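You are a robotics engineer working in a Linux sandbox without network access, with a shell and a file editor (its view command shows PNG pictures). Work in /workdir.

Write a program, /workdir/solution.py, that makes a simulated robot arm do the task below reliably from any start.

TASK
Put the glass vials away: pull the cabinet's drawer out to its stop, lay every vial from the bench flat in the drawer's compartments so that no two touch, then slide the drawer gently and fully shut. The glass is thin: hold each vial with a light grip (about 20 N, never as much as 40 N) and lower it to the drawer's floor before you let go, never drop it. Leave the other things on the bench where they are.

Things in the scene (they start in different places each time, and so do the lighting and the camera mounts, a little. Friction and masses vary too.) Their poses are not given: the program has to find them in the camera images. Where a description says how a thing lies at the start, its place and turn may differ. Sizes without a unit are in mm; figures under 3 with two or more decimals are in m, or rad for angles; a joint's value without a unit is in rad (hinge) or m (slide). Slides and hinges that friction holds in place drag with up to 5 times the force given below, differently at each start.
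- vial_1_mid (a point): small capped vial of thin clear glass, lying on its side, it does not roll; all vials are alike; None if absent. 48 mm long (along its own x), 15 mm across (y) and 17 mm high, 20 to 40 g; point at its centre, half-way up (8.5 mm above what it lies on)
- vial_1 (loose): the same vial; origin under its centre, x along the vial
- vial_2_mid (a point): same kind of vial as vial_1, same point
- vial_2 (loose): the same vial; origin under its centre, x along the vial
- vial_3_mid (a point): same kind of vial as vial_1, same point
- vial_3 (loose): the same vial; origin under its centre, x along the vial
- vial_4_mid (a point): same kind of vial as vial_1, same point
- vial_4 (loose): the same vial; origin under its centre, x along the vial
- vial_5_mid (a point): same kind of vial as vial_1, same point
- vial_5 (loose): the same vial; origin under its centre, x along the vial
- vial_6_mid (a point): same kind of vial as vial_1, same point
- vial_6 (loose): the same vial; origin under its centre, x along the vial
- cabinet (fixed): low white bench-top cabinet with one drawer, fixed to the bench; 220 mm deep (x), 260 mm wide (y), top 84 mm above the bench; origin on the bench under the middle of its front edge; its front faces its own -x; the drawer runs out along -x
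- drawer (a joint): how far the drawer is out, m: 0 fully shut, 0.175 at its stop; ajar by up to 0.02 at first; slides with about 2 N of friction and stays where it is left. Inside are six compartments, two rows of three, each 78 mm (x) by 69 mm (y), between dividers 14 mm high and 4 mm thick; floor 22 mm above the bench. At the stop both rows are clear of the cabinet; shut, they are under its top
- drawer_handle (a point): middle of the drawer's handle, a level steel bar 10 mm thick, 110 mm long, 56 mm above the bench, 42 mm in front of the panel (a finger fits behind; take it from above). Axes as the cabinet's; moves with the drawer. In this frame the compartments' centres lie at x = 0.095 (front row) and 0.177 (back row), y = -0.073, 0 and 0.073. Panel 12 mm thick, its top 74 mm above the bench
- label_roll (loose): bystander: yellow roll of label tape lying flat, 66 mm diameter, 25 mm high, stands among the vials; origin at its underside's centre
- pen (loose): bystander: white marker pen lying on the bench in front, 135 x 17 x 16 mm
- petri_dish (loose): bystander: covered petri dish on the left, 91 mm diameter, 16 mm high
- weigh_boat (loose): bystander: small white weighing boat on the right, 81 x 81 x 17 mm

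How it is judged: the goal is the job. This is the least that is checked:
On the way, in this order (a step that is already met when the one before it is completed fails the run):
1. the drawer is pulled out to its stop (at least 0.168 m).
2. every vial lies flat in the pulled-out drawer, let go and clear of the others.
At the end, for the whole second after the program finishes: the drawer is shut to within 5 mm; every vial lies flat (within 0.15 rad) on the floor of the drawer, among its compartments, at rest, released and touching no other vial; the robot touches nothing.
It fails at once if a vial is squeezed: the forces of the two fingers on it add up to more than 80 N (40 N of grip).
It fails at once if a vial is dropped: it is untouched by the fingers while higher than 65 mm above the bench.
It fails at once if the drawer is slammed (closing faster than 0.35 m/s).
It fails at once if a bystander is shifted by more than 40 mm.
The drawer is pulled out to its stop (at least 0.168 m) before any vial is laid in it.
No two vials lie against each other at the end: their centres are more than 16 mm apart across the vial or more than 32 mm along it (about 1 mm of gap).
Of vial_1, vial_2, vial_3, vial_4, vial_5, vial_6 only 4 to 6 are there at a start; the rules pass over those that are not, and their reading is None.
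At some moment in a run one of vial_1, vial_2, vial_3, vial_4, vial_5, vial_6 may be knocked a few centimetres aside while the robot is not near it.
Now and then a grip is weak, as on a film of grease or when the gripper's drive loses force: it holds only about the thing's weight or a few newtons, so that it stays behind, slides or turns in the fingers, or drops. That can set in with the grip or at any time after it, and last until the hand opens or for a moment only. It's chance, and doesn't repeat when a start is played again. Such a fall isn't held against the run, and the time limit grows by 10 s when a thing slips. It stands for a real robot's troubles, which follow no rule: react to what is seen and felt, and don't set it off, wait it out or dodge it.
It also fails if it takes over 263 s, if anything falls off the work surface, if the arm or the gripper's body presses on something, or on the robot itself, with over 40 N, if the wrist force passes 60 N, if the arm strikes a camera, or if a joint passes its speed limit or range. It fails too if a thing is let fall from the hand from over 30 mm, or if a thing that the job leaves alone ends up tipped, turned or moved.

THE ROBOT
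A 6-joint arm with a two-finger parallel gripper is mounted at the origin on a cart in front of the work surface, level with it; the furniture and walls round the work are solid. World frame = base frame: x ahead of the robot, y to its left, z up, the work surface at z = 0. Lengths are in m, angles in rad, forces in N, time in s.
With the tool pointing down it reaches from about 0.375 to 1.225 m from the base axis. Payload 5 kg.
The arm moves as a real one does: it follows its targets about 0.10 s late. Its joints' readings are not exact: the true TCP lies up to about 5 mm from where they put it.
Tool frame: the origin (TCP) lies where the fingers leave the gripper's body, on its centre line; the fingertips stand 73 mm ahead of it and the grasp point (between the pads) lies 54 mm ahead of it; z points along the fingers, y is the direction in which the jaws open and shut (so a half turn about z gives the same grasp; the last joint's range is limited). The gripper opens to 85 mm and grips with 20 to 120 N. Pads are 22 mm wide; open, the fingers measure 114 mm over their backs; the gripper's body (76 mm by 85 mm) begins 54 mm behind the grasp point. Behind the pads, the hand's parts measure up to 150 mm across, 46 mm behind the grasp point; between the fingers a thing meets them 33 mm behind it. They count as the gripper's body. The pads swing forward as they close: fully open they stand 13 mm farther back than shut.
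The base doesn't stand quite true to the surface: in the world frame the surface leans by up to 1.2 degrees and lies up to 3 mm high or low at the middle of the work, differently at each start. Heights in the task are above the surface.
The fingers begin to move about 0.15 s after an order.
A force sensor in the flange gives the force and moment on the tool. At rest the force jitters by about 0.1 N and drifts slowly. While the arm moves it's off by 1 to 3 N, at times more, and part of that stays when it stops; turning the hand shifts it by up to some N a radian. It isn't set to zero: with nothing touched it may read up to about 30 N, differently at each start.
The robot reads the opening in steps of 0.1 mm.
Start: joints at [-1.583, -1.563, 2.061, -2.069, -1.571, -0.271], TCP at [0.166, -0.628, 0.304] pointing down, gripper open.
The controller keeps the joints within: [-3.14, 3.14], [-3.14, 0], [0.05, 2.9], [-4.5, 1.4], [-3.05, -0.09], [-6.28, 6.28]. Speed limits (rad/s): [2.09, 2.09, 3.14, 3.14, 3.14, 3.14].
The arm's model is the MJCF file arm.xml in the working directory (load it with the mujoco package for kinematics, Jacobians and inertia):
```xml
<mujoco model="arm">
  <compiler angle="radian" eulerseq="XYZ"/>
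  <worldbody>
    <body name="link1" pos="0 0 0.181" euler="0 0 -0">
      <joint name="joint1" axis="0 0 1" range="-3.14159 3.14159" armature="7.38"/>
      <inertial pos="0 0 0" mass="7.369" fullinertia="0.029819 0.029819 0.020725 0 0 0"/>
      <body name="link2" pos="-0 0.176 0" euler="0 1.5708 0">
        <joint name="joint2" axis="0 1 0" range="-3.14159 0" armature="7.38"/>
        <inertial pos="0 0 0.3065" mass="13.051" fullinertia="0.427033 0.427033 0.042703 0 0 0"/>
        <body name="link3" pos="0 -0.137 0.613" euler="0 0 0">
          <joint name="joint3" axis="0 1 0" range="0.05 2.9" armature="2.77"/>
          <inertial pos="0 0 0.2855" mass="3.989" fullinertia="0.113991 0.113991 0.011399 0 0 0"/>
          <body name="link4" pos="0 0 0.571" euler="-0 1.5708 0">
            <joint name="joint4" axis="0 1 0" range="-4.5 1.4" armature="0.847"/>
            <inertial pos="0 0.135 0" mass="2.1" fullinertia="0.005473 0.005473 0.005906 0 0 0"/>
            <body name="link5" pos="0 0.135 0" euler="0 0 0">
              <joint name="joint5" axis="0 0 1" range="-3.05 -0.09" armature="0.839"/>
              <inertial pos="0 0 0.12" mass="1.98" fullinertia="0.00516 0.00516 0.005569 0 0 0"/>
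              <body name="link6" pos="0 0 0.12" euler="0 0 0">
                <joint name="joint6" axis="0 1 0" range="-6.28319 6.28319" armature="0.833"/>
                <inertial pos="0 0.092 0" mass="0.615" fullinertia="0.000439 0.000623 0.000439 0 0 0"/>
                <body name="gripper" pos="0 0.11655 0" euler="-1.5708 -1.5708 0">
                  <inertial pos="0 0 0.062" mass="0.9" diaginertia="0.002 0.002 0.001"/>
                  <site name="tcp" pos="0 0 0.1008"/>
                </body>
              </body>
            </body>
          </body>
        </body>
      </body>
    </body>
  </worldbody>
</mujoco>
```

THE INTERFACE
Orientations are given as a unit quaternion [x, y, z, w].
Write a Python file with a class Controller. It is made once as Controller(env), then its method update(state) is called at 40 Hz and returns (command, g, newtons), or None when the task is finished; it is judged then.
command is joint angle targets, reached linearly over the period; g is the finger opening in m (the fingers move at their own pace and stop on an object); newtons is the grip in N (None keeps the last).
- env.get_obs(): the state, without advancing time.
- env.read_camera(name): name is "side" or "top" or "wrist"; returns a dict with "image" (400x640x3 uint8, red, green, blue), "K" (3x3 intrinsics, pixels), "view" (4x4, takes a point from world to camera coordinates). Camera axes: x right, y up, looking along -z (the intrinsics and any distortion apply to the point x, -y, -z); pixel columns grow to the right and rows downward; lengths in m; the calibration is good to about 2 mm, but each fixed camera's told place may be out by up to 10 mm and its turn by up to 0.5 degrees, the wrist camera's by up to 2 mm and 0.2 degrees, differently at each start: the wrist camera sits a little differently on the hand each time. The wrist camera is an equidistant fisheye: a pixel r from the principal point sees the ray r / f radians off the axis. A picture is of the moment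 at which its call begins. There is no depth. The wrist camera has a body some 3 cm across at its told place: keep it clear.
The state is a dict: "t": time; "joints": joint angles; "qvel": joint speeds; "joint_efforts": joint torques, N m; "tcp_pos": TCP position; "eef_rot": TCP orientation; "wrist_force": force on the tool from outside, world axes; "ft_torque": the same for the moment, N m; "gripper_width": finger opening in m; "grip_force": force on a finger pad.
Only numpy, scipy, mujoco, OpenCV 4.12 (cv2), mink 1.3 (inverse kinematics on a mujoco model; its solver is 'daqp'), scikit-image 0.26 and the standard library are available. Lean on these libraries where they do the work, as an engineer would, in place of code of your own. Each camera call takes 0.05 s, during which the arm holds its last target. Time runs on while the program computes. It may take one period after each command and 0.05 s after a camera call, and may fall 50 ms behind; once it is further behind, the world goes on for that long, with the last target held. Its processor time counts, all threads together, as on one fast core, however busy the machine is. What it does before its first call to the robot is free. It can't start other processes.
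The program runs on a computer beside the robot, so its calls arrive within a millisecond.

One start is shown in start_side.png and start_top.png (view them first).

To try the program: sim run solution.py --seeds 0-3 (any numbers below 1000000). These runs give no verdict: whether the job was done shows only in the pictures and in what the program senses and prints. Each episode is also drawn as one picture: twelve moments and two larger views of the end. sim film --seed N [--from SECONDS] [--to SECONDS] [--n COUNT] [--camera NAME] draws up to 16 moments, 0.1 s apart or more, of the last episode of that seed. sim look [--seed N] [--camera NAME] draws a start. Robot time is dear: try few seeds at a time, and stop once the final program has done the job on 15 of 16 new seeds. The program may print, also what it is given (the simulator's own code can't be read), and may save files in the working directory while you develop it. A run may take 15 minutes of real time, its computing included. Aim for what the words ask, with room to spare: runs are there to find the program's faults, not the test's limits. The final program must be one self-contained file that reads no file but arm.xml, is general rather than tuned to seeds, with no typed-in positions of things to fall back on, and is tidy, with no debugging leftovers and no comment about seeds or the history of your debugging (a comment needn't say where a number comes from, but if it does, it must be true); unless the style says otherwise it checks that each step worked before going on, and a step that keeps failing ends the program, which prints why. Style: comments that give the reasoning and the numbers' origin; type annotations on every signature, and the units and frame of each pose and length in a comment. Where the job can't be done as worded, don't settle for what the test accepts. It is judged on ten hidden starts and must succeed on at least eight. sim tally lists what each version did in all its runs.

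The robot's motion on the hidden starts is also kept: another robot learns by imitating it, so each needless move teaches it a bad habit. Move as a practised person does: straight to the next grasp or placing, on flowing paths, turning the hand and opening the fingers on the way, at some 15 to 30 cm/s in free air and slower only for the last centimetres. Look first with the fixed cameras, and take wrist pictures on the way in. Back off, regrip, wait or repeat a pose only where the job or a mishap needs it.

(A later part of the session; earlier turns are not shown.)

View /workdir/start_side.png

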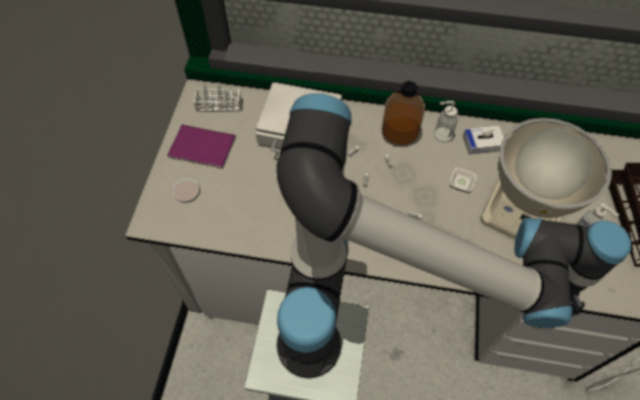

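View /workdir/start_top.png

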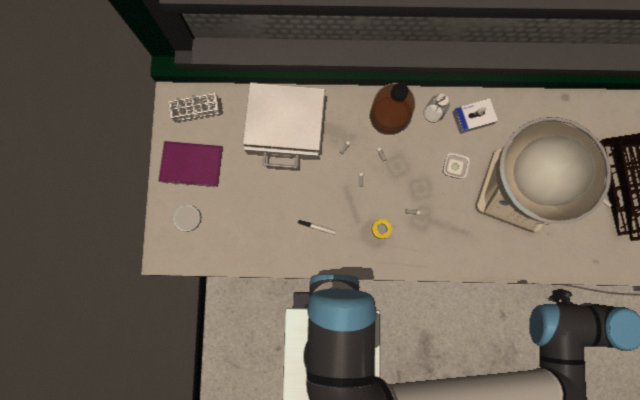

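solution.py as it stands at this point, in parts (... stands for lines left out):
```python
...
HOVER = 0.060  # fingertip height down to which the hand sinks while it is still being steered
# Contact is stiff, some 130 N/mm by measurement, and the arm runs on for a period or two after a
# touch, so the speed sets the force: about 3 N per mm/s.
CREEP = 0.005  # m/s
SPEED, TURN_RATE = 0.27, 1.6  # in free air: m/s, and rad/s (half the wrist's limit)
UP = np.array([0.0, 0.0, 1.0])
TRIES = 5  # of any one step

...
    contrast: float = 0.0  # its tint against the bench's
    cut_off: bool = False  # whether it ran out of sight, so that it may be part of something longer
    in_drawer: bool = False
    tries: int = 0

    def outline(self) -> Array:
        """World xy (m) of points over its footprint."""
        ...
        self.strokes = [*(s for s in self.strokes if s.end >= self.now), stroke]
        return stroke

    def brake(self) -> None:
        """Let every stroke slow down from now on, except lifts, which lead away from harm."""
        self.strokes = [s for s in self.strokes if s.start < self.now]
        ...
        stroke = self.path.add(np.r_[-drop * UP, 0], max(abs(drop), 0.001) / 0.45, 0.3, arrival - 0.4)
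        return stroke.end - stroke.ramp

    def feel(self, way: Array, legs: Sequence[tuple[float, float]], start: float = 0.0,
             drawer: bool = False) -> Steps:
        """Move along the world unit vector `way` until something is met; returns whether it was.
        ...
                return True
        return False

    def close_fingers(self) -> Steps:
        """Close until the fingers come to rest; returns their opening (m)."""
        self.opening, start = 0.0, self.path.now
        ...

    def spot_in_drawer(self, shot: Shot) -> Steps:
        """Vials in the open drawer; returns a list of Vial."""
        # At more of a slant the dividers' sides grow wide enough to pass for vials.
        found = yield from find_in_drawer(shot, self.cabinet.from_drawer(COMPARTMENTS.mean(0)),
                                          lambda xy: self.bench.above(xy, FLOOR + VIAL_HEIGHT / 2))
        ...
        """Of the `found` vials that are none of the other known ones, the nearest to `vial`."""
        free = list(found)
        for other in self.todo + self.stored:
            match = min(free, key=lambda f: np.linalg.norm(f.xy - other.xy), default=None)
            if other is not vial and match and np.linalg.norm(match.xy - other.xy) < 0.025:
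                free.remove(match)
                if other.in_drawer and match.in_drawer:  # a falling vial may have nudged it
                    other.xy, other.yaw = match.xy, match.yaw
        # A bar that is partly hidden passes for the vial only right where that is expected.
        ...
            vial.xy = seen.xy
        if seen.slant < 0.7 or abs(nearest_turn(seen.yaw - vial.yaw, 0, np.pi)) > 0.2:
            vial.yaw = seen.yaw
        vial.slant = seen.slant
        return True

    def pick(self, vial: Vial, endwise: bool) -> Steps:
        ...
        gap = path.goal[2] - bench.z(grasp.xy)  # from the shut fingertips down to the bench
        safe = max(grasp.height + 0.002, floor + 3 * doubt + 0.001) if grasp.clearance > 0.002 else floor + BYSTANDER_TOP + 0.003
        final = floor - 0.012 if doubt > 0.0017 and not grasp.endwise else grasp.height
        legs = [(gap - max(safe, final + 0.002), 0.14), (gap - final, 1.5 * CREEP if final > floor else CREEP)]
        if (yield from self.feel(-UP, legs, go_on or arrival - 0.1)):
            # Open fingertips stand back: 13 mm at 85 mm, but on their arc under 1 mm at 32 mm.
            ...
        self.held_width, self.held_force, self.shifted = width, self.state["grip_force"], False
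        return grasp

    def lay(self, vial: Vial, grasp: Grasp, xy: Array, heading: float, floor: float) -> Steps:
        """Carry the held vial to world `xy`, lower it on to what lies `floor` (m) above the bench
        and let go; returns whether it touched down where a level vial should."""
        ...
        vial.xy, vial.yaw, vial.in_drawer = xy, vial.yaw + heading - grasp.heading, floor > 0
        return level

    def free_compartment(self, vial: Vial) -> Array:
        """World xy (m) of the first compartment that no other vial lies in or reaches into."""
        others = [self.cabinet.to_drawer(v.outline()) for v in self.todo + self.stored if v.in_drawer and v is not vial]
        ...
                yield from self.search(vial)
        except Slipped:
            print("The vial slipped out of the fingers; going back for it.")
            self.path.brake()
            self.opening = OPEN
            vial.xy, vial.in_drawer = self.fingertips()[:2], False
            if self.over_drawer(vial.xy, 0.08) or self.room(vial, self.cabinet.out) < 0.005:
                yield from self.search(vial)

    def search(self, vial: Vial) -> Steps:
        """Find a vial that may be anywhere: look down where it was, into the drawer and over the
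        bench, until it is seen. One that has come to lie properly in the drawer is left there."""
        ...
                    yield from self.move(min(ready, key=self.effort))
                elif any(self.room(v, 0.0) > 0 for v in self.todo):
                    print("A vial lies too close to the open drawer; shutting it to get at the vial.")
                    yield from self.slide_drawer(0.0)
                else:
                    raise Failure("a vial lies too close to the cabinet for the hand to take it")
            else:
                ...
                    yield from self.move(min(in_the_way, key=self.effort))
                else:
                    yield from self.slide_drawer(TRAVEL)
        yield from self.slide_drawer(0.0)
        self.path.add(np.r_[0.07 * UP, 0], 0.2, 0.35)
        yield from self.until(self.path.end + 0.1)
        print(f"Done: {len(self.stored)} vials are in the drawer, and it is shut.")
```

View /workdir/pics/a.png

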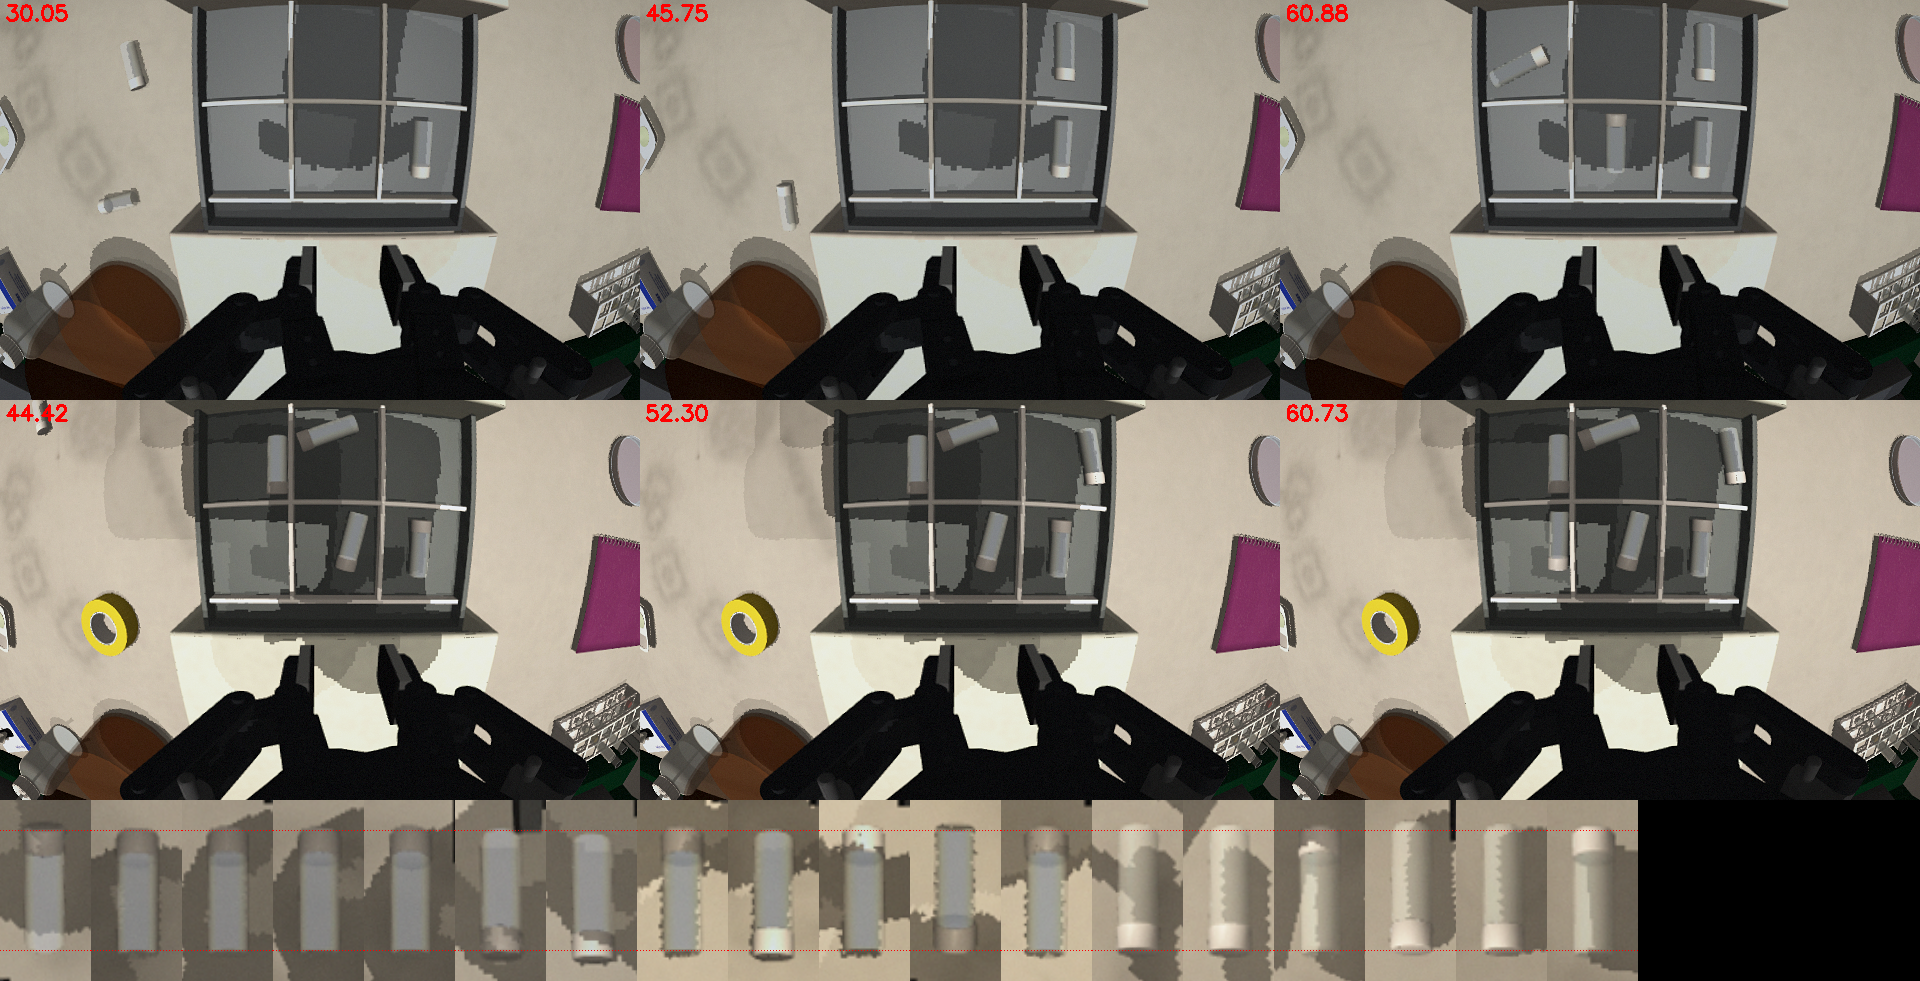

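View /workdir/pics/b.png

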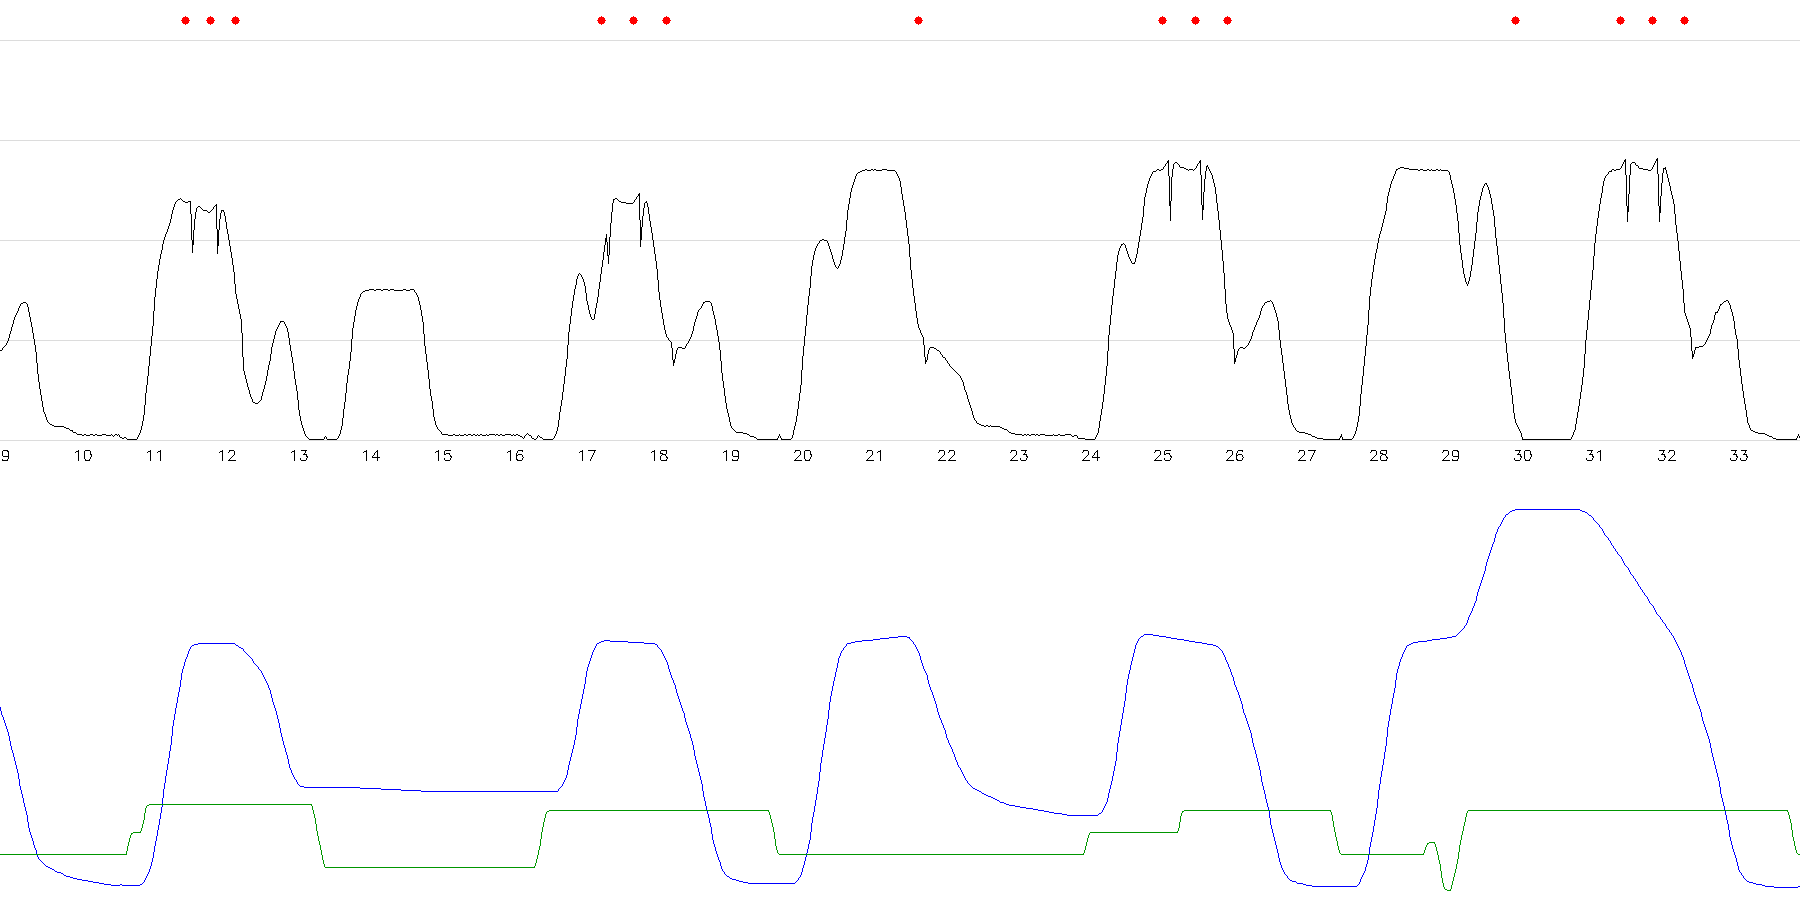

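```bash
cd /workdir; python - <<'E'
s=open('solution.py').read()
def rep(a,b):
    global s
    assert s.count(a)==1,(s.count(a),a)
    s=s.replace(a,b)
def between(a,b,new):
    global s
    i=s.index(a);j=s.index(b,i);s=s[:i]+new+s[j:]
between("    def feel(self","    def close_fingers",'''    def halt(self, way: Array) -> None:
        """Stop a move along the world unit vector `way` where the hand is, not at its leading target."""
        pose = self.path.at(self.path.now)
        pose[:3] += way * ((self.fingertips() - pose[:3]) @ way)
        self.path.origin, self.path.strokes = pose, []

    def feel(self, way: Array, legs: Sequence[tuple[float, float]], start: float = 0.0,
             drawer: bool = False) -> Steps:
        """Move along the world unit vector `way` until something is met; returns whether it was.

        `legs` are pairs (distance from the path's goal at which the leg ends, speed), in m and m/s.
        The move also ends, untouched, if a grip gives way. With the `drawer` in hand, the hand
        yields sideways so as to follow the slide.
        """
        path, ramp, done, slow_from = self.path, 0.3, 0.0, self.path.now
        for (distance, speed), (_, next_speed) in zip(legs, [*legs[1:], (0.0, 0.0)]):
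            length = distance - done - next_speed * ramp / 2  # the next leg covers the rest as it blends in
            if length > 0:
                start = path.add(np.r_[way * length, 0], speed, ramp, start).end - ramp
                done += length
                if speed > 0.05:
                    slow_from = start + ramp
        # The sensor is up to 3 N off in motion. A touch is a sudden rise over the recent readings,
        # or a load well beyond that error (and beyond the drawer's drag, measured at up to 15 N).
        rise, limit = (6.0, 30.0) if drawer else (3.5, 7.0)
        rest, width, shifted = np.mean(self.forces, 0), self.state["gripper_width"], self.shifted
        while path.now < path.end - 2 * PERIOD:  # the fingers' own delay covers the last instants
            yield
            loads = np.array(self.forces) - rest
            against = -loads @ way
            slow = path.now > slow_from
            if against[-1] > limit or (slow and against[-1] - np.median(against[:-3]) > rise):
                # One command a millimetre back checks the arm's run-on; 0.1 mm of it is kept.
                self.halt(way)
                path.origin[:3] -= way * 0.001
                yield
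                path.origin[:3] += way * 0.0009
                return True
            if self.shifted and not shifted and not slow:
                self.halt(way)
                return False
            if drawer:
                side = loads[-1] + against[-1] * way
                # 0.3 mm/s per newton over 2 N: slow enough to be stable with the arm's lag.
                path.origin[:3] += side * max(1 - 2 / np.linalg.norm(side), 0) * 0.0003 * PERIOD
                if abs(self.state["gripper_width"] - width) > 0.005:
                    path.brake()
                    yield from self.until(path.end + 0.1)
                    return False
        return False

''')
between("    def lay(self","    def free_compartment",'''    def touch_down(self, expected: float, doubt: float, level: bool) -> Steps:
        """Lower the held vial until it rests. A `level` vial that has not shifted does so with the
        fingertips at world z `expected`, give or take `doubt` (m). Returns how much higher they
        stopped (m), or None if the vial's seat in the fingers was not to be trusted."""
        last_touch = np.inf
        for _ in range(TRIES):
            gap, seated = self.path.goal[2] - expected, level and not self.shifted
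            if np.isfinite(last_touch):
                legs = [(gap + 0.025, CREEP)]
            elif seated:  # the middle leg forgives a slide that went unnoticed
                legs = [(gap - 3 * doubt - 0.005, DESCENT), (gap - 2.5 * doubt, 3 * CREEP), (gap + 0.025, CREEP)]
            else:  # it may hang up to half its length lower
                legs = [(gap - VIAL_LENGTH / 2, DESCENT), (gap + 0.025, 2 * CREEP)]
            if (yield from self.feel(-UP, legs)):
                z = self.fingertips()[2]
                # Letting go in mid-air would drop it, so a touch far too early has to be felt twice.
                if z - expected < 0.010 or last_touch - z < 0.001:
                    return z - expected if seated else None
                last_touch = z
            elif self.fingertips()[2] < expected - 0.02:
                break
        raise Failure("nothing firm was felt under the vial")

    def lay(self, vial: Vial, grasp: Grasp, xy: Array, heading: float, floor: float) -> Steps:
        """Carry the held vial to world `xy`, lower it on to what lies `floor` (m) above the bench
        and let go; returns whether it came down low enough to be lying flat."""
        bench, source_z = self.bench, self.fingertips()[2] - (FLOOR if vial.in_drawer else 0.0)
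        along, across = to_frame(vial.xy, grasp.xy, grasp.heading)  # the vial's centre, hand frame
        target = xy - along * unit(heading) - across * unit(heading + np.pi / 2)
        arrival = self.travel(target, heading)
        go_on = self.sink(arrival, HOVER)
        if floor and len(self.todo) == 1:
            yield from self.look_for_leftovers(vial)
        if floor and not self.stored:
            # The first time in, check on the dividers: the open fingers clear them by only 8 mm.
            yield from self.until(arrival - 0.1)
            before = self.cabinet.pose[:2].copy()
            self.cabinet.centre_on_dividers((yield from self.look()), bench)
            xy, target = (point + self.cabinet.pose[:2] - before for point in (xy, target))
            go_on = max(go_on, self.steer(target, heading).end - 0.3)
        yield from self.until(go_on)
        # Only the lean between there and here matters: the depth of the grasp cancels.
        row = bench.row(target) - bench.row(grasp.xy)
        doubt = bench.doubt(row)
        early = yield from self.touch_down(source_z + row @ bench.plane + floor, doubt, level=not vial.in_drawer)
        if early is not None and abs(early) < 3 * doubt + 0.001:
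            bench.learn(row, row @ bench.plane + early, 0.0007)
        # Short of a divider's height, the vial is on the floor, and too level to stay on end.
        flat = self.fingertips()[2] - bench.z(target) - floor < TIP_HEIGHT + 0.011
        yield from self.open_fingers(grasp.opening if grasp.endwise else NARROW)
        vial.xy, vial.yaw, vial.in_drawer = xy, vial.yaw + heading - grasp.heading, floor > 0
        return flat

    def look_for_leftovers(self, last: Vial) -> Steps:
        """With the `last` known vial in hand, check with the top camera that the bench is bare."""
        found = yield from self.spot_on_bench((yield from self.look("top")), self.area, 0.42)
        self.todo += [v for v in found if not v.cut_off and np.linalg.norm(v.xy - last.xy) > 0.04]

''')
rep('''            self.path.brake()
            self.opening = OPEN
''','''            if self.fingertips()[2] - self.path.at(self.path.now)[2] > 0.002 and not self.path.moving_across():
                self.halt(-UP)  # or the fingers would come down on it
            self.path.brake()
            self.opening = OPEN
''')
rep('''    def brake(self)''','''    def moving_across(self) -> bool:
        return bool(np.linalg.norm((self.goal - self.at(self.now))[:2]) > 0.005)

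    def brake(self)''')
between("    def search(self","    def room(",'''    def look_down(self, vial: Vial, centre: Array, turn: float) -> Steps:
        """Look for a lost vial from above world `centre`, the hand turned by `turn` (rad), and with
        the top camera; returns whether it was found. One that lies properly in the drawer stays."""
        heading = nearest_turn(self.cabinet.yaw + np.pi + turn, self.path.goal[3], 2 * np.pi)
        # The camera, 77 mm off the hand's axis, goes over the spot, high enough to take in the drawer.
        yield from self.until(self.travel(centre - 0.077 * unit(heading), heading, 0.15))
        shot = yield from self.look()
        found = yield from self.spot_in_drawer(shot)
        found += yield from self.spot_on_bench(shot, centre, 0.2)
        seen = self.unclaimed(found, vial)
        if seen is None:
            found = yield from self.spot_on_bench((yield from self.look("top")), self.area, 0.42)
            seen = self.unclaimed(found, vial)
        if seen is None:
            return False
        vial.xy, vial.yaw, vial.in_drawer = seen.xy, seen.yaw, seen.in_drawer
        apart = all(cdist(vial.outline(), v.outline()).min() > 0.003 for v in self.stored)
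        if vial.in_drawer and self.lies_flat(vial) and apart:
            self.store(vial)
        return True

    def search(self, vial: Vial) -> Steps:
        """Find a vial that may be anywhere, likeliest places first."""
        drawer = self.cabinet.from_drawer(COMPARTMENTS.mean(0))
        views = [(vial.xy, 0.0), (self.area, 0.0)]
        if self.cabinet.out == TRAVEL:
            # The second look into the drawer has the hand turned, which moves its shadow.
            views.insert(0 if self.over_drawer(vial.xy, 0.04) else 1, (drawer, 0.0))
            views.insert(2, (drawer, 1.0))
        for centre, turn in views:
            if (yield from self.look_down(vial, centre, turn)):
                return
        if self.cabinet.out == TRAVEL:  # a vial just fits under the drawer
            yield from self.slide_drawer(0.0)
            if (yield from self.look_down(vial, drawer, 0.0)):
                return
        if vial.confirmed:
            raise Failure("a vial is lost: it is to be seen neither on the bench nor in the drawer")
        print("What the top camera took for a vial is not there.")
        self.todo.remove(vial)

''')
rep("    tries: int = 0\n","    confirmed: bool = False  # whether the wrist camera has seen it\n    tries: int = 0\n")
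rep("        vial.slant = seen.slant\n","        vial.slant, vial.confirmed = seen.slant, True\n")
rep('''            match = min(free, key=lambda f: np.linalg.norm(f.xy - other.xy), default=None)
''','''            match = min((f for f in free if f.in_drawer == other.in_drawer),
                        key=lambda f: np.linalg.norm(f.xy - other.xy), default=None)
''')
rep("if other.in_drawer and match.in_drawer:","if other.in_drawer:")
rep('''        # At more of a slant''','''        if self.cabinet.out != TRAVEL:
            return []
        # At more of a slant''')
rep("legs = [(gap - max(safe, final + 0.002), 0.14)","legs = [(gap - max(safe, final + 0.002), DESCENT)")
rep("CREEP = 0.005  # m/s\n","CREEP = 0.005  # m/s\nDESCENT = 0.14  # m/s, until the last centimetre or so\n")
between("        yield from self.slide_drawer(0.0)\n        self.path.add","ZZZZ" if 0 else "        print(f\"Done",'''        if cabinet.out != 0.0:
            yield from self.slide_drawer(0.0)
            yield from self.until(self.path.add(np.r_[(CARRY - HANDLE_HEIGHT + 0.02) * UP, 0], 0.2, 0.35).end + 0.1)
        if len(self.stored) < 4:
            raise Failure(f"only {len(self.stored)} vials were found and put away, and there are at least 4")
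''')
open('solution.py','w').write(s)
E
sed -n '/^class Controller/,$p' solution.py
```

```text
class Controller:
    """Runs the job as one generator, which `update` advances by a control period at a time."""

    def __init__(self, env: Any) -> None:
        self.env = env
        self.arm = mink.Configuration(mujoco.MjModel.from_xml_path("arm.xml"))
        self.tcp_task = mink.FrameTask("tcp", "site", position_cost=1.0, orientation_cost=1.0)
        self.state = env.get_obs()
        self.arm.update(np.array(self.state["joints"]))
        axes = Rotation.from_quat(self.state["eef_rot"]).as_matrix()
        self.path = Path(np.r_[self.fingertips(), np.arctan2(axes[1, 0], axes[0, 0])])
        self.lead = 0.0  # s by which the command runs ahead of the path
        self.opening = float(self.state["gripper_width"])
        self.held_width = 0.0  # the fingers' opening on the vial in hand, m; 0 with none
        self.held_force = 0.0  # the pad force with which that vial was gripped, N
        self.shifted = False  # whether that vial may have slid or turned since
        self.stop_felt = False  # whether the drawer's place is known by touch
        self.forces: deque[Array] = deque(maxlen=12)
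        self.todo: list[Vial] = []  # vials still to be put away
        self.stored: list[Vial] = []  # vials lying properly in the drawer; their xy with it open
        self.clutter = np.empty((0, 3))  # points on the other things: world x, y and height, m
        self.top_offset: Array | None = None  # world xy from the top camera's picture to the wrist's, m
        self.job = self.run()

    def update(self, state: dict[str, Any]) -> tuple[Array, float, float] | None:
        self.path.now += PERIOD
        self.state = state
        self.forces.append(np.array(state["wrist_force"]))
        # A sound grip reads steady to about 0.3 N; it sags while it is weak, and reads otherwise
        # once the vial sits elsewhere on the pads.
        self.shifted |= bool(self.held_width) and abs(state["grip_force"] - self.held_force) > 1.0
        try:
            if state["gripper_width"] < self.held_width - 0.004:
                self.held_width = 0.0
                self.job.throw(Slipped())
            else:
                next(self.job)
        except StopIteration:
            return None
        except Failure as failure:
            print(f"Stopped: {failure}")
            return None
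        pose = self.path.at(self.path.now + self.lead)
        c, s = unit(pose[3])
        down = mink.SO3.from_matrix(np.array([[c, s, 0], [s, -c, 0], [0, 0, -1.0]]))
        self.tcp_task.set_target(mink.SE3.from_rotation_and_translation(down, pose[:3] + TIP * UP))
        for _ in range(2):  # Newton steps from the last solution, which is only millimetres away
            self.arm.integrate_inplace(mink.solve_ik(self.arm, [self.tcp_task], 1.0, "daqp", 1e-8), 1.0)
        return self.arm.q.copy(), self.opening, GRIP

    # ------------------------------------------------------------------------------ small skills

    def fingertips(self) -> Array:
        """Where the hand frame's origin is now: world xyz, m."""
        return self.state["tcp_pos"] + Rotation.from_quat(self.state["eef_rot"]).apply(TIP * UP)

    def until(self, t: float) -> Steps:
        while self.path.now < t:
            yield

    def look(self, camera: str = "wrist") -> Steps:
        """Take a picture; returns a Shot. The arm holds its target for two periods meanwhile, so
        the command before runs one period ahead, and the hand glides through."""
        self.lead = PERIOD
        yield
        self.lead = 0.0
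        shot = Shot(self.env.read_camera(camera), camera == "wrist")
        self.path.now += 2 * PERIOD
        if camera == "top" and self.top_offset is not None:
            shot.view[:3, 3] -= shot.view[:3, :2] @ self.top_offset
        # The pads' grey sides could pass for glass: blank them out (tool frame, 2 mm to spare).
        inner = self.state["gripper_width"] / 2 - 0.002
        for side in (-1, 1):
            pad = np.mgrid[-0.013:0.013:2j, side * inner:side * (inner + 0.012):2j, 0.03:TIP + 0.002:2j]
            shot.ignore(self.state["tcp_pos"] + Rotation.from_quat(self.state["eef_rot"]).apply(pad.reshape(3, -1).T))
        return shot

    def travel(self, xy: Array, heading: float, height: float = CARRY) -> float:
        """Plan the way up and across to world `xy` and `heading`; returns the time of arrival."""
        path, start = self.path, self.path.now
        here = path.goal
        rise = self.bench.z(here) + CARRY - here[2]
        if rise > 0.005:
            # Set off sideways once the fingers are about to clear whatever stands beside the first
            # 6 cm of the way; by then the lift is complete.
            things = self.obstacles(self.cabinet.out)
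            course = np.arctan2(*(xy - here[:2])[::-1])
            sweep = here[:2] + np.outer([0, 0.03, 0.06], unit(course))
            beside = things[cdist(things[:, :2], sweep).min(1) < 0.047, 2]
            clear = self.bench.z(here) + beside.max(initial=BYSTANDER_TOP) + 0.008
            lift = path.add(np.r_[rise * UP, 0], 0.2, 0.35)
            while start < lift.end and path.at(start + 0.1)[2] < clear:
                start += PERIOD
        return path.add(np.r_[self.bench.above(xy, height), heading] - path.goal, SPEED, 0.5, start).end

    def steer(self, xy: Array, heading: float) -> Stroke:
        """Blend a level correction, to world `xy` and `heading`, into the move under way."""
        delta = np.r_[xy, self.path.goal[2], heading] - self.path.goal
        size = np.linalg.norm(delta[:2]) + 0.03 * abs(delta[3])
        return self.path.add(delta, 0.15, float(np.clip(2 * np.sqrt(size), 0.15, 0.4)))

    def sink(self, arrival: float, height: float) -> float:
        """Plan the first part of a descent, to `height` (m), so that it rounds the corner at
        `arrival`; returns the time at which the rest must begin to follow on without a check."""
        drop = self.path.goal[2] - self.bench.z(self.path.goal) - height
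        # In the last 0.4 s of a level move 4 cm are left; this descent takes 2 cm of height in them.
        stroke = self.path.add(np.r_[-drop * UP, 0], max(abs(drop), 0.001) / 0.45, 0.3, arrival - 0.4)
        return stroke.end - stroke.ramp

    def halt(self, way: Array) -> None:
        """Stop a move along the world unit vector `way` where the hand is, not at its leading target."""
        pose = self.path.at(self.path.now)
        pose[:3] += way * ((self.fingertips() - pose[:3]) @ way)
        self.path.origin, self.path.strokes = pose, []

    def feel(self, way: Array, legs: Sequence[tuple[float, float]], start: float = 0.0,
             drawer: bool = False) -> Steps:
        """Move along the world unit vector `way` until something is met; returns whether it was.

        `legs` are pairs (distance from the path's goal at which the leg ends, speed), in m and m/s.
        The move also ends, untouched, if a grip gives way. With the `drawer` in hand, the hand
        yields sideways so as to follow the slide.
        """
        path, ramp, done, slow_from = self.path, 0.3, 0.0, self.path.now
        for (distance, speed), (_, next_speed) in zip(legs, [*legs[1:], (0.0, 0.0)]):
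            length = distance - done - next_speed * ramp / 2  # the next leg covers the rest as it blends in
            if length > 0:
                start = path.add(np.r_[way * length, 0], speed, ramp, start).end - ramp
                done += length
                if speed > 0.05:
                    slow_from = start + ramp
        # The sensor is up to 3 N off in motion. A touch is a sudden rise over the recent readings,
        # or a load well beyond that error (and beyond the drawer's drag, measured at up to 15 N).
        rise, limit = (6.0, 30.0) if drawer else (3.5, 7.0)
        rest, width, shifted = np.mean(self.forces, 0), self.state["gripper_width"], self.shifted
        while path.now < path.end - 2 * PERIOD:  # the fingers' own delay covers the last instants
            yield
            loads = np.array(self.forces) - rest
            against = -loads @ way
            slow = path.now > slow_from
            if against[-1] > limit or (slow and against[-1] - np.median(against[:-3]) > rise):
                # One command a millimetre back checks the arm's run-on; 0.1 mm of it is kept.
                self.halt(way)
                path.origin[:3] -= way * 0.001
                yield
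                path.origin[:3] += way * 0.0009
                return True
            if self.shifted and not shifted and not slow:
                self.halt(way)
                return False
            if drawer:
                side = loads[-1] + against[-1] * way
                # 0.3 mm/s per newton over 2 N: slow enough to be stable with the arm's lag.
                path.origin[:3] += side * max(1 - 2 / np.linalg.norm(side), 0) * 0.0003 * PERIOD
                if abs(self.state["gripper_width"] - width) > 0.005:
                    path.brake()
                    yield from self.until(path.end + 0.1)
                    return False
        return False

    def close_fingers(self) -> Steps:
        """Close until the fingers come to rest; returns their opening (m)."""
        self.opening, start = 0.0, self.path.now
        widths: deque[float] = deque(maxlen=3)
        while self.path.now < start + 0.3 or (np.ptp(widths) > 0.0003 and self.path.now < start + 1.5):
            yield
            widths.append(self.state["gripper_width"])
        return widths[-1]

    def open_fingers(self, opening: float) -> Steps:
        self.opening, self.held_width, start = opening, 0.0, self.path.now
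        yield from self.until(start + 0.15)
        while self.state["gripper_width"] < opening - 0.003:
            if self.path.now > start + 2:
                raise Failure("the fingers do not open")
            yield

    # ------------------------------------------------------------------------- knowing the scene

    def on_bench(self, xy: Array) -> Array:
        return self.bench.above(xy, VIAL_HEIGHT / 2)

    def survey(self) -> Steps:
        """Find the cabinet, the vials and whatever else lies on the bench with the top camera."""
        shot = yield from self.look("top")
        self.cabinet = Cabinet(shot)
        self.area = np.array([0.55, -0.1])  # world xy: middle of what the arm reaches on the bench
        self.bench = Bench(self.area)
        self.todo = yield from self.spot_on_bench(shot, self.area, 0.42)
        if not self.todo:
            raise Failure("the top camera shows no vial")
        # Anything else that differs from the bench by a good part of what a vial does is in the way.
        xy = grid(self.area, 0, (0.42, 0.42), 0.004)
        tint, blind = shot.sample(shot.tint, self.on_bench(xy))
        odd = np.abs(tint - np.median(tint[~blind])) > max(np.median([v.contrast for v in self.todo]) * 0.4, 0.02)
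        odd = cv2.morphologyEx((odd & ~blind).astype(np.uint8), cv2.MORPH_OPEN, np.ones((2, 2), np.uint8)) > 0
        points = xy[odd]
        points = points[cdist(points, np.vstack([v.outline() for v in self.todo])).min(1) > 0.009]
        self.clutter = np.c_[points, np.full(len(points), BYSTANDER_TOP)]

    def spot_on_bench(self, shot: Shot, centre: Array, half: float) -> Steps:
        """Vials on the bench within `half` (m) of world `centre`; returns a list of Vial."""
        self.cabinet.hide(shot)
        found = yield from find_on_bench(shot, centre, half, self.on_bench)
        tint, blind = shot.sample(shot.tint, self.on_bench(grid(self.area, 0, (0.25, 0.25), 0.01)))

        def on_bare_bench(vial: Vial) -> bool:
            """Bars also turn up on other things: on labels and caps, and on the half-hidden pen."""
            about, hidden = shot.sample(shot.tint, self.on_bench(grid(vial.xy, vial.yaw, (0.04, 0.03), 0.004)))
            bare = np.abs(about[~hidden] - np.median(tint[~blind])) < 0.02 + min(vial.contrast, 0.2) / 3
            covered = cdist(vial.outline(), self.clutter[:, :2]).min(1, initial=1.0) < 0.005
            return bare.mean() > 0.5 and covered.mean() < 0.4

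        return [vial for vial in found if on_bare_bench(vial)]

    def spot_in_drawer(self, shot: Shot) -> Steps:
        """Vials in the open drawer; returns a list of Vial."""
        if self.cabinet.out != TRAVEL:
            return []
        # At more of a slant the dividers' sides grow wide enough to pass for vials.
        found = yield from find_in_drawer(shot, self.cabinet.from_drawer(COMPARTMENTS.mean(0)),
                                          lambda xy: self.bench.above(xy, FLOOR + VIAL_HEIGHT / 2))
        return [vial for vial in found if self.over_drawer(vial.xy, 0.0) and vial.slant < 0.6]

    def over_drawer(self, xy: Array, margin: float) -> bool:
        """Whether world `xy` lies within `margin` (m) of the open drawer's compartments."""
        inside = np.abs(self.cabinet.to_drawer(xy) - COMPARTMENTS) < COMPARTMENT_HALF + 0.002 + margin
        return self.cabinet.out == TRAVEL and bool(inside.all(1).any())

    def register(self, offset: Array) -> None:
        """Shift what the top camera placed by the first `offset` (world xy, m) the wrist camera shows."""
        if self.top_offset is None and np.linalg.norm(offset) < 0.03:
            self.top_offset = offset
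            for vial in self.todo:
                vial.xy = vial.xy + offset
            self.clutter[:, :2] += offset
            self.cabinet.prior[:2] += offset
            if not self.cabinet.views:
                self.cabinet.pose[:2] += offset

    def obstacles(self, out: float, but: Vial | None = None) -> Array:
        """All known things but one vial, as points (world x, y, height; m), with the drawer `out`."""
        vials = [np.c_[v.outline(), np.full(len(v.outline()), VIAL_HEIGHT + FLOOR * v.in_drawer)]
                 for v in self.todo + self.stored if v is not but and (out > TRAVEL / 2 or not v.in_drawer)]
        return np.vstack([self.cabinet.obstacles(out), self.clutter, *vials])

    def plan_grasp(self, vial: Vial, things: Array, endwise: bool) -> Grasp:
        """The plainest grasp that clears `things` by 5 mm, else the one that clears them best."""
        things = things[np.linalg.norm(things[:, :2] - vial.xy, axis=1) < 0.12]
        # Of the two headings take the one with the camera on the robot's side: the tall things
        # stand round the far sides of the work. Near the divide, keep to the present one.
        inward = nearest_turn(np.arctan2(-vial.xy[1], -vial.xy[0]), self.path.goal[3], 2 * np.pi)
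        wanted = float(np.clip(self.path.goal[3], inward - 0.25, inward + 0.25))
        options = [(opening, shift, 0.0) for shift in (0, 0.006, -0.006, 0.011, -0.011) for opening in (OPEN, NARROW)]
        if endwise:
            options += [(WIDE, shift, np.pi / 2) for shift in (0, 0.005, -0.005)]
        # A vial that leans on a divider is taken just above where a flat one would reach.
        height = TIP_HEIGHT
        if vial.in_drawer:
< truncated lines 260-386 >
...al.slant, vial.confirmed = seen.slant, True
        return True

    def pick(self, vial: Vial, endwise: bool) -> Steps:
        """Reach for a vial and grip it; returns the Grasp, or None if it has to be planned anew."""
        path, bench = self.path, self.bench
        vial.slant = np.inf
        grasp = self.plan_grasp(vial, self.obstacles(self.cabinet.out, vial), endwise)
        arrival = self.travel(grasp.xy, grasp.heading)
        go_on = None  # when the descent is to go on, once it has begun
        # Two pictures from afar catch a knock early; the third, from nearly above, sets the grasp.
        # The last two are needed only after a late correction.
        for lead in (1.0, 0.55, 0.1, -0.1, -0.1):
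            if lead > 0.1 and arrival - lead < path.now:
                continue
            if lead <= 0.1 and go_on is None and np.isfinite(vial.slant) and grasp.clearance > 0:
                go_on = self.sink(arrival, max(HOVER, grasp.height + 0.04))
            yield from self.until(arrival - lead)
            if not (yield from self.sight(vial, passing=lead > 0.1)):
                if lead <= 0.1 and vial.slant < 0.6:
                    break
                continue
            grasp = self.plan_grasp(vial, self.obstacles(self.cabinet.out, vial), endwise)
            self.opening = grasp.opening
            correction = self.steer(grasp.xy, grasp.heading)
            if np.linalg.norm(correction.delta[:2]) > 0.008 or abs(correction.delta[3]) > 0.25:
                arrival = max(arrival, correction.end)
            elif lead <= 0.1:
                break
        if not np.isfinite(vial.slant):
            print("A vial is not where it was; looking for it.")
            yield from self.search(vial)
            return None
        if clearance(self.cabinet.obstacles(self.cabinet.out), grasp.xy, grasp.heading, grasp.height, grasp.opening) < 0:
            return None
        # While the bench's z here is unsure, feel for it; then the grasp's depth is certain.
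        floor = FLOOR if vial.in_drawer else 0.0
        doubt = bench.doubt(bench.row(grasp.xy))
        gap = path.goal[2] - bench.z(grasp.xy)  # from the shut fingertips down to the bench
        safe = max(grasp.height + 0.002, floor + 3 * doubt + 0.001) if grasp.clearance > 0.002 else floor + BYSTANDER_TOP + 0.003
        final = floor - 0.012 if doubt > 0.0017 and not grasp.endwise else grasp.height
        legs = [(gap - max(safe, final + 0.002), DESCENT), (gap - final, 1.5 * CREEP if final > floor else CREEP)]
        if (yield from self.feel(-UP, legs, go_on or arrival - 0.1)):
            # Open fingertips stand back: 13 mm at 85 mm, but on their arc under 1 mm at 32 mm.
            felt = self.fingertips()[2] + 0.013 * (grasp.opening / 0.085) ** 3 - floor
            if felt - bench.z(grasp.xy) > max(3.5 * doubt, 0.008):
                print("The fingers met something on the way down; looking again.")
                return None
            bench.learn(bench.row(grasp.xy), felt, 0.0005)
            path.add(np.r_[(bench.z(grasp.xy) + grasp.height - path.goal[2]) * UP, 0], 0.03, 0.1)
            yield from self.until(path.now + 0.05)
        width = yield from self.close_fingers()
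        if width < 0.005 and grasp.height > DIVIDER_TOP:  # nothing stands that high: it lies flat after all
            self.store(vial)
            return None
        if abs(width - (VIAL_LENGTH if grasp.endwise else VIAL_WIDTH)) > 0.004 or self.state["grip_force"] < GRIP / 2:
            print("No proper grip on the vial; taking it anew.")
            yield from self.open_fingers(grasp.opening)
            return None
        self.held_width, self.held_force, self.shifted = width, self.state["grip_force"], False
        return grasp

    def touch_down(self, expected: float, doubt: float, level: bool) -> Steps:
        """Lower the held vial until it rests. A `level` vial that has not shifted does so with the
        fingertips at world z `expected`, give or take `doubt` (m). Returns how much higher they
        stopped (m), or None if the vial's seat in the fingers was not to be trusted."""
        last_touch = np.inf
        for _ in range(TRIES):
            gap, seated = self.path.goal[2] - expected, level and not self.shifted
            if np.isfinite(last_touch):
                legs = [(gap + 0.025, CREEP)]
            elif seated:  # the middle leg forgives a slide that went unnoticed
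                legs = [(gap - 3 * doubt - 0.005, DESCENT), (gap - 2.5 * doubt, 3 * CREEP), (gap + 0.025, CREEP)]
            else:  # it may hang up to half its length lower
                legs = [(gap - VIAL_LENGTH / 2, DESCENT), (gap + 0.025, 2 * CREEP)]
            if (yield from self.feel(-UP, legs)):
                z = self.fingertips()[2]
                # Letting go in mid-air would drop it, so a touch far too early has to be felt twice.
                if z - expected < 0.010 or last_touch - z < 0.001:
                    return z - expected if seated else None
                last_touch = z
            elif self.fingertips()[2] < expected - 0.02:
                break
        raise Failure("nothing firm was felt under the vial")

    def lay(self, vial: Vial, grasp: Grasp, xy: Array, heading: float, floor: float) -> Steps:
        """Carry the held vial to world `xy`, lower it on to what lies `floor` (m) above the bench
        and let go; returns whether it came down low enough to be lying flat."""
        bench, source_z = self.bench, self.fingertips()[2] - (FLOOR if vial.in_drawer else 0.0)
        along, across = to_frame(vial.xy, grasp.xy, grasp.heading)  # the vial's centre, hand frame
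        target = xy - along * unit(heading) - across * unit(heading + np.pi / 2)
        arrival = self.travel(target, heading)
        go_on = self.sink(arrival, HOVER)
        if floor and len(self.todo) == 1:
            yield from self.look_for_leftovers(vial)
        if floor and not self.stored:
            # The first time in, check on the dividers: the open fingers clear them by only 8 mm.
            yield from self.until(arrival - 0.1)
            before = self.cabinet.pose[:2].copy()
            self.cabinet.centre_on_dividers((yield from self.look()), bench)
            xy, target = (point + self.cabinet.pose[:2] - before for point in (xy, target))
            go_on = max(go_on, self.steer(target, heading).end - 0.3)
        yield from self.until(go_on)
        # Only the lean between there and here matters: the depth of the grasp cancels.
        row = bench.row(target) - bench.row(grasp.xy)
        doubt = bench.doubt(row)
        early = yield from self.touch_down(source_z + row @ bench.plane + floor, doubt, level=not vial.in_drawer)
        if early is not None and abs(early) < 3 * doubt + 0.001:
            bench.learn(row, row @ bench.plane + early, 0.0007)
        # Short of a divider's height, the vial is on the floor, and too level to stay on end.
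        flat = self.fingertips()[2] - bench.z(target) - floor < TIP_HEIGHT + 0.011
        yield from self.open_fingers(grasp.opening if grasp.endwise else NARROW)
        vial.xy, vial.yaw, vial.in_drawer = xy, vial.yaw + heading - grasp.heading, floor > 0
        return flat

    def look_for_leftovers(self, last: Vial) -> Steps:
        """With the `last` known vial in hand, check with the top camera that the bench is bare."""
        found = yield from self.spot_on_bench((yield from self.look("top")), self.area, 0.42)
        self.todo += [v for v in found if not v.cut_off and np.linalg.norm(v.xy - last.xy) > 0.04]

    def free_compartment(self, vial: Vial) -> Array:
        """World xy (m) of the first compartment that no other vial lies in or reaches into."""
        others = [self.cabinet.to_drawer(v.outline()) for v in self.todo + self.stored if v.in_drawer and v is not vial]
        for centre in COMPARTMENTS:
            if not any((np.abs(points - centre) < COMPARTMENT_HALF).all(1).any() for points in others):
                return self.cabinet.from_drawer(centre)
        raise Failure("no compartment is free")

    def free_spot(self, vial: Vial, heading: float) -> Array:
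        """The nearest world xy (m) on the bench with room for the hand all round, the drawer open."""
        things = self.obstacles(TRAVEL, vial)
        spots = grid(vial.xy, 0, (0.2, 0.2), 0.015).reshape(-1, 2)
        spots = spots[np.linalg.norm(spots, axis=1) > 0.42]  # within reach
        tall = things[:, 2] > BYSTANDER_TOP
        roomy = (cKDTree(things[tall, :2]).query(spots)[0] > 0.07) & (cKDTree(things[~tall, :2]).query(spots)[0] > 0.05)
        if not roomy.any():
            raise Failure("there is no room on the bench to set a vial aside")
        return min(spots[roomy], key=lambda spot: np.linalg.norm(spot - vial.xy))

    def move(self, vial: Vial) -> Steps:
        """One try at laying a vial in the drawer, or, where that cannot be, at setting it aside."""
        vial.tries += 1
        if vial.tries > TRIES + 1:
            raise Failure("a vial could not be put away in several tries")
        grasp = yield from self.pick(vial, endwise=True)
        if grasp is None:
            return
        try:
            if self.cabinet.out != TRAVEL or grasp.endwise:
                yield from self.lay(vial, grasp, self.free_spot(vial, grasp.heading), grasp.heading, 0.0)
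                return
            # Jaws across the drawer: along it, the hand's links would meet the panel or the cabinet.
            heading = nearest_turn(self.cabinet.yaw + np.pi, grasp.heading, 2 * np.pi)
            if (yield from self.lay(vial, grasp, self.free_compartment(vial), heading, FLOOR)):
                self.store(vial)
            else:
                print("The vial did not touch down as expected; checking how it lies.")
                yield from self.search(vial)
        except Slipped:
            print("The vial slipped out of the fingers; going back for it.")
            if self.fingertips()[2] - self.path.at(self.path.now)[2] > 0.002 and not self.path.moving_across():
                self.halt(-UP)  # or the fingers would come down on it
            self.path.brake()
            self.opening = OPEN
            vial.xy, vial.in_drawer = self.fingertips()[:2], False
            if self.over_drawer(vial.xy, 0.08) or self.room(vial, self.cabinet.out) < 0.005:
                yield from self.search(vial)

    def look_down(self, vial: Vial, centre: Array, turn: float) -> Steps:
        """Look for a lost vial from above world `centre`, the hand turned by `turn` (rad), and with
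        the top camera; returns whether it was found. One that lies properly in the drawer stays."""
        heading = nearest_turn(self.cabinet.yaw + np.pi + turn, self.path.goal[3], 2 * np.pi)
        # The camera, 77 mm off the hand's axis, goes over the spot, high enough to take in the drawer.
        yield from self.until(self.travel(centre - 0.077 * unit(heading), heading, 0.15))
        shot = yield from self.look()
        found = yield from self.spot_in_drawer(shot)
        found += yield from self.spot_on_bench(shot, centre, 0.2)
        seen = self.unclaimed(found, vial)
        if seen is None:
            found = yield from self.spot_on_bench((yield from self.look("top")), self.area, 0.42)
            seen = self.unclaimed(found, vial)
        if seen is None:
            return False
        vial.xy, vial.yaw, vial.in_drawer = seen.xy, seen.yaw, seen.in_drawer
        apart = all(cdist(vial.outline(), v.outline()).min() > 0.003 for v in self.stored)
        if vial.in_drawer and self.lies_flat(vial) and apart:
            self.store(vial)
        return True

    def search(self, vial: Vial) -> Steps:
        """Find a vial that may be anywhere, likeliest places first."""
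        drawer = self.cabinet.from_drawer(COMPARTMENTS.mean(0))
        views = [(vial.xy, 0.0), (self.area, 0.0)]
        if self.cabinet.out == TRAVEL:
            # The second look into the drawer has the hand turned, which moves its shadow.
            views.insert(0 if self.over_drawer(vial.xy, 0.04) else 1, (drawer, 0.0))
            views.insert(2, (drawer, 1.0))
        for centre, turn in views:
            if (yield from self.look_down(vial, centre, turn)):
                return
        if self.cabinet.out == TRAVEL:  # a vial just fits under the drawer
            yield from self.slide_drawer(0.0)
            if (yield from self.look_down(vial, drawer, 0.0)):
                return
        if vial.confirmed:
            raise Failure("a vial is lost: it is to be seen neither on the bench nor in the drawer")
        print("What the top camera took for a vial is not there.")
        self.todo.remove(vial)

    def room(self, vial: Vial, out: float, endwise: bool = True) -> float:
        """The clearance (m, counted up to 5 mm) that the cabinet leaves for a grasp, the drawer `out`."""
        return min(self.plan_grasp(vial, self.cabinet.obstacles(out), endwise).clearance, 0.005)

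    def effort(self, vial: Vial) -> tuple[bool, float]:
        """Sort key: vials with room about them first, then the quickest to reach."""
        grasp = self.plan_grasp(vial, self.obstacles(self.cabinet.out, vial), False)
        goal = self.path.goal
        return grasp.clearance < 0.002, max(np.linalg.norm(grasp.xy - goal[:2]) / SPEED, abs(grasp.heading - goal[3]) / TURN_RATE)

    def run(self) -> Steps:
        yield from self.survey()
        cabinet = self.cabinet
        while self.todo:
            if cabinet.out == TRAVEL:
                ready = [v for v in self.todo if v.in_drawer or self.room(v, TRAVEL) > 0]
                if ready:
                    yield from self.move(min(ready, key=self.effort))
                elif any(self.room(v, 0.0) > 0 for v in self.todo):
                    print("A vial lies too close to the open drawer; shutting it to get at the vial.")
                    yield from self.slide_drawer(0.0)
                else:
                    raise Failure("a vial lies too close to the cabinet for the hand to take it")
            else:
                # The drawer runs out over any vial in its way, so those have to be set aside first.
                in_the_way = [v for v in self.todo if not v.in_drawer
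                              and self.room(v, cabinet.out) > max(self.room(v, TRAVEL, endwise=False) + 0.001, 0)]
                if in_the_way:
                    yield from self.move(min(in_the_way, key=self.effort))
                else:
                    yield from self.slide_drawer(TRAVEL)
        if cabinet.out != 0.0:
            yield from self.slide_drawer(0.0)
            yield from self.until(self.path.add(np.r_[(CARRY - HANDLE_HEIGHT + 0.02) * UP, 0], 0.2, 0.35).end + 0.1)
        if len(self.stored) < 4:
            raise Failure(f"only {len(self.stored)} vials were found and put away, and there are at least 4")
        print(f"Done: {len(self.stored)} vials are in the drawer, and it is shut.")
```

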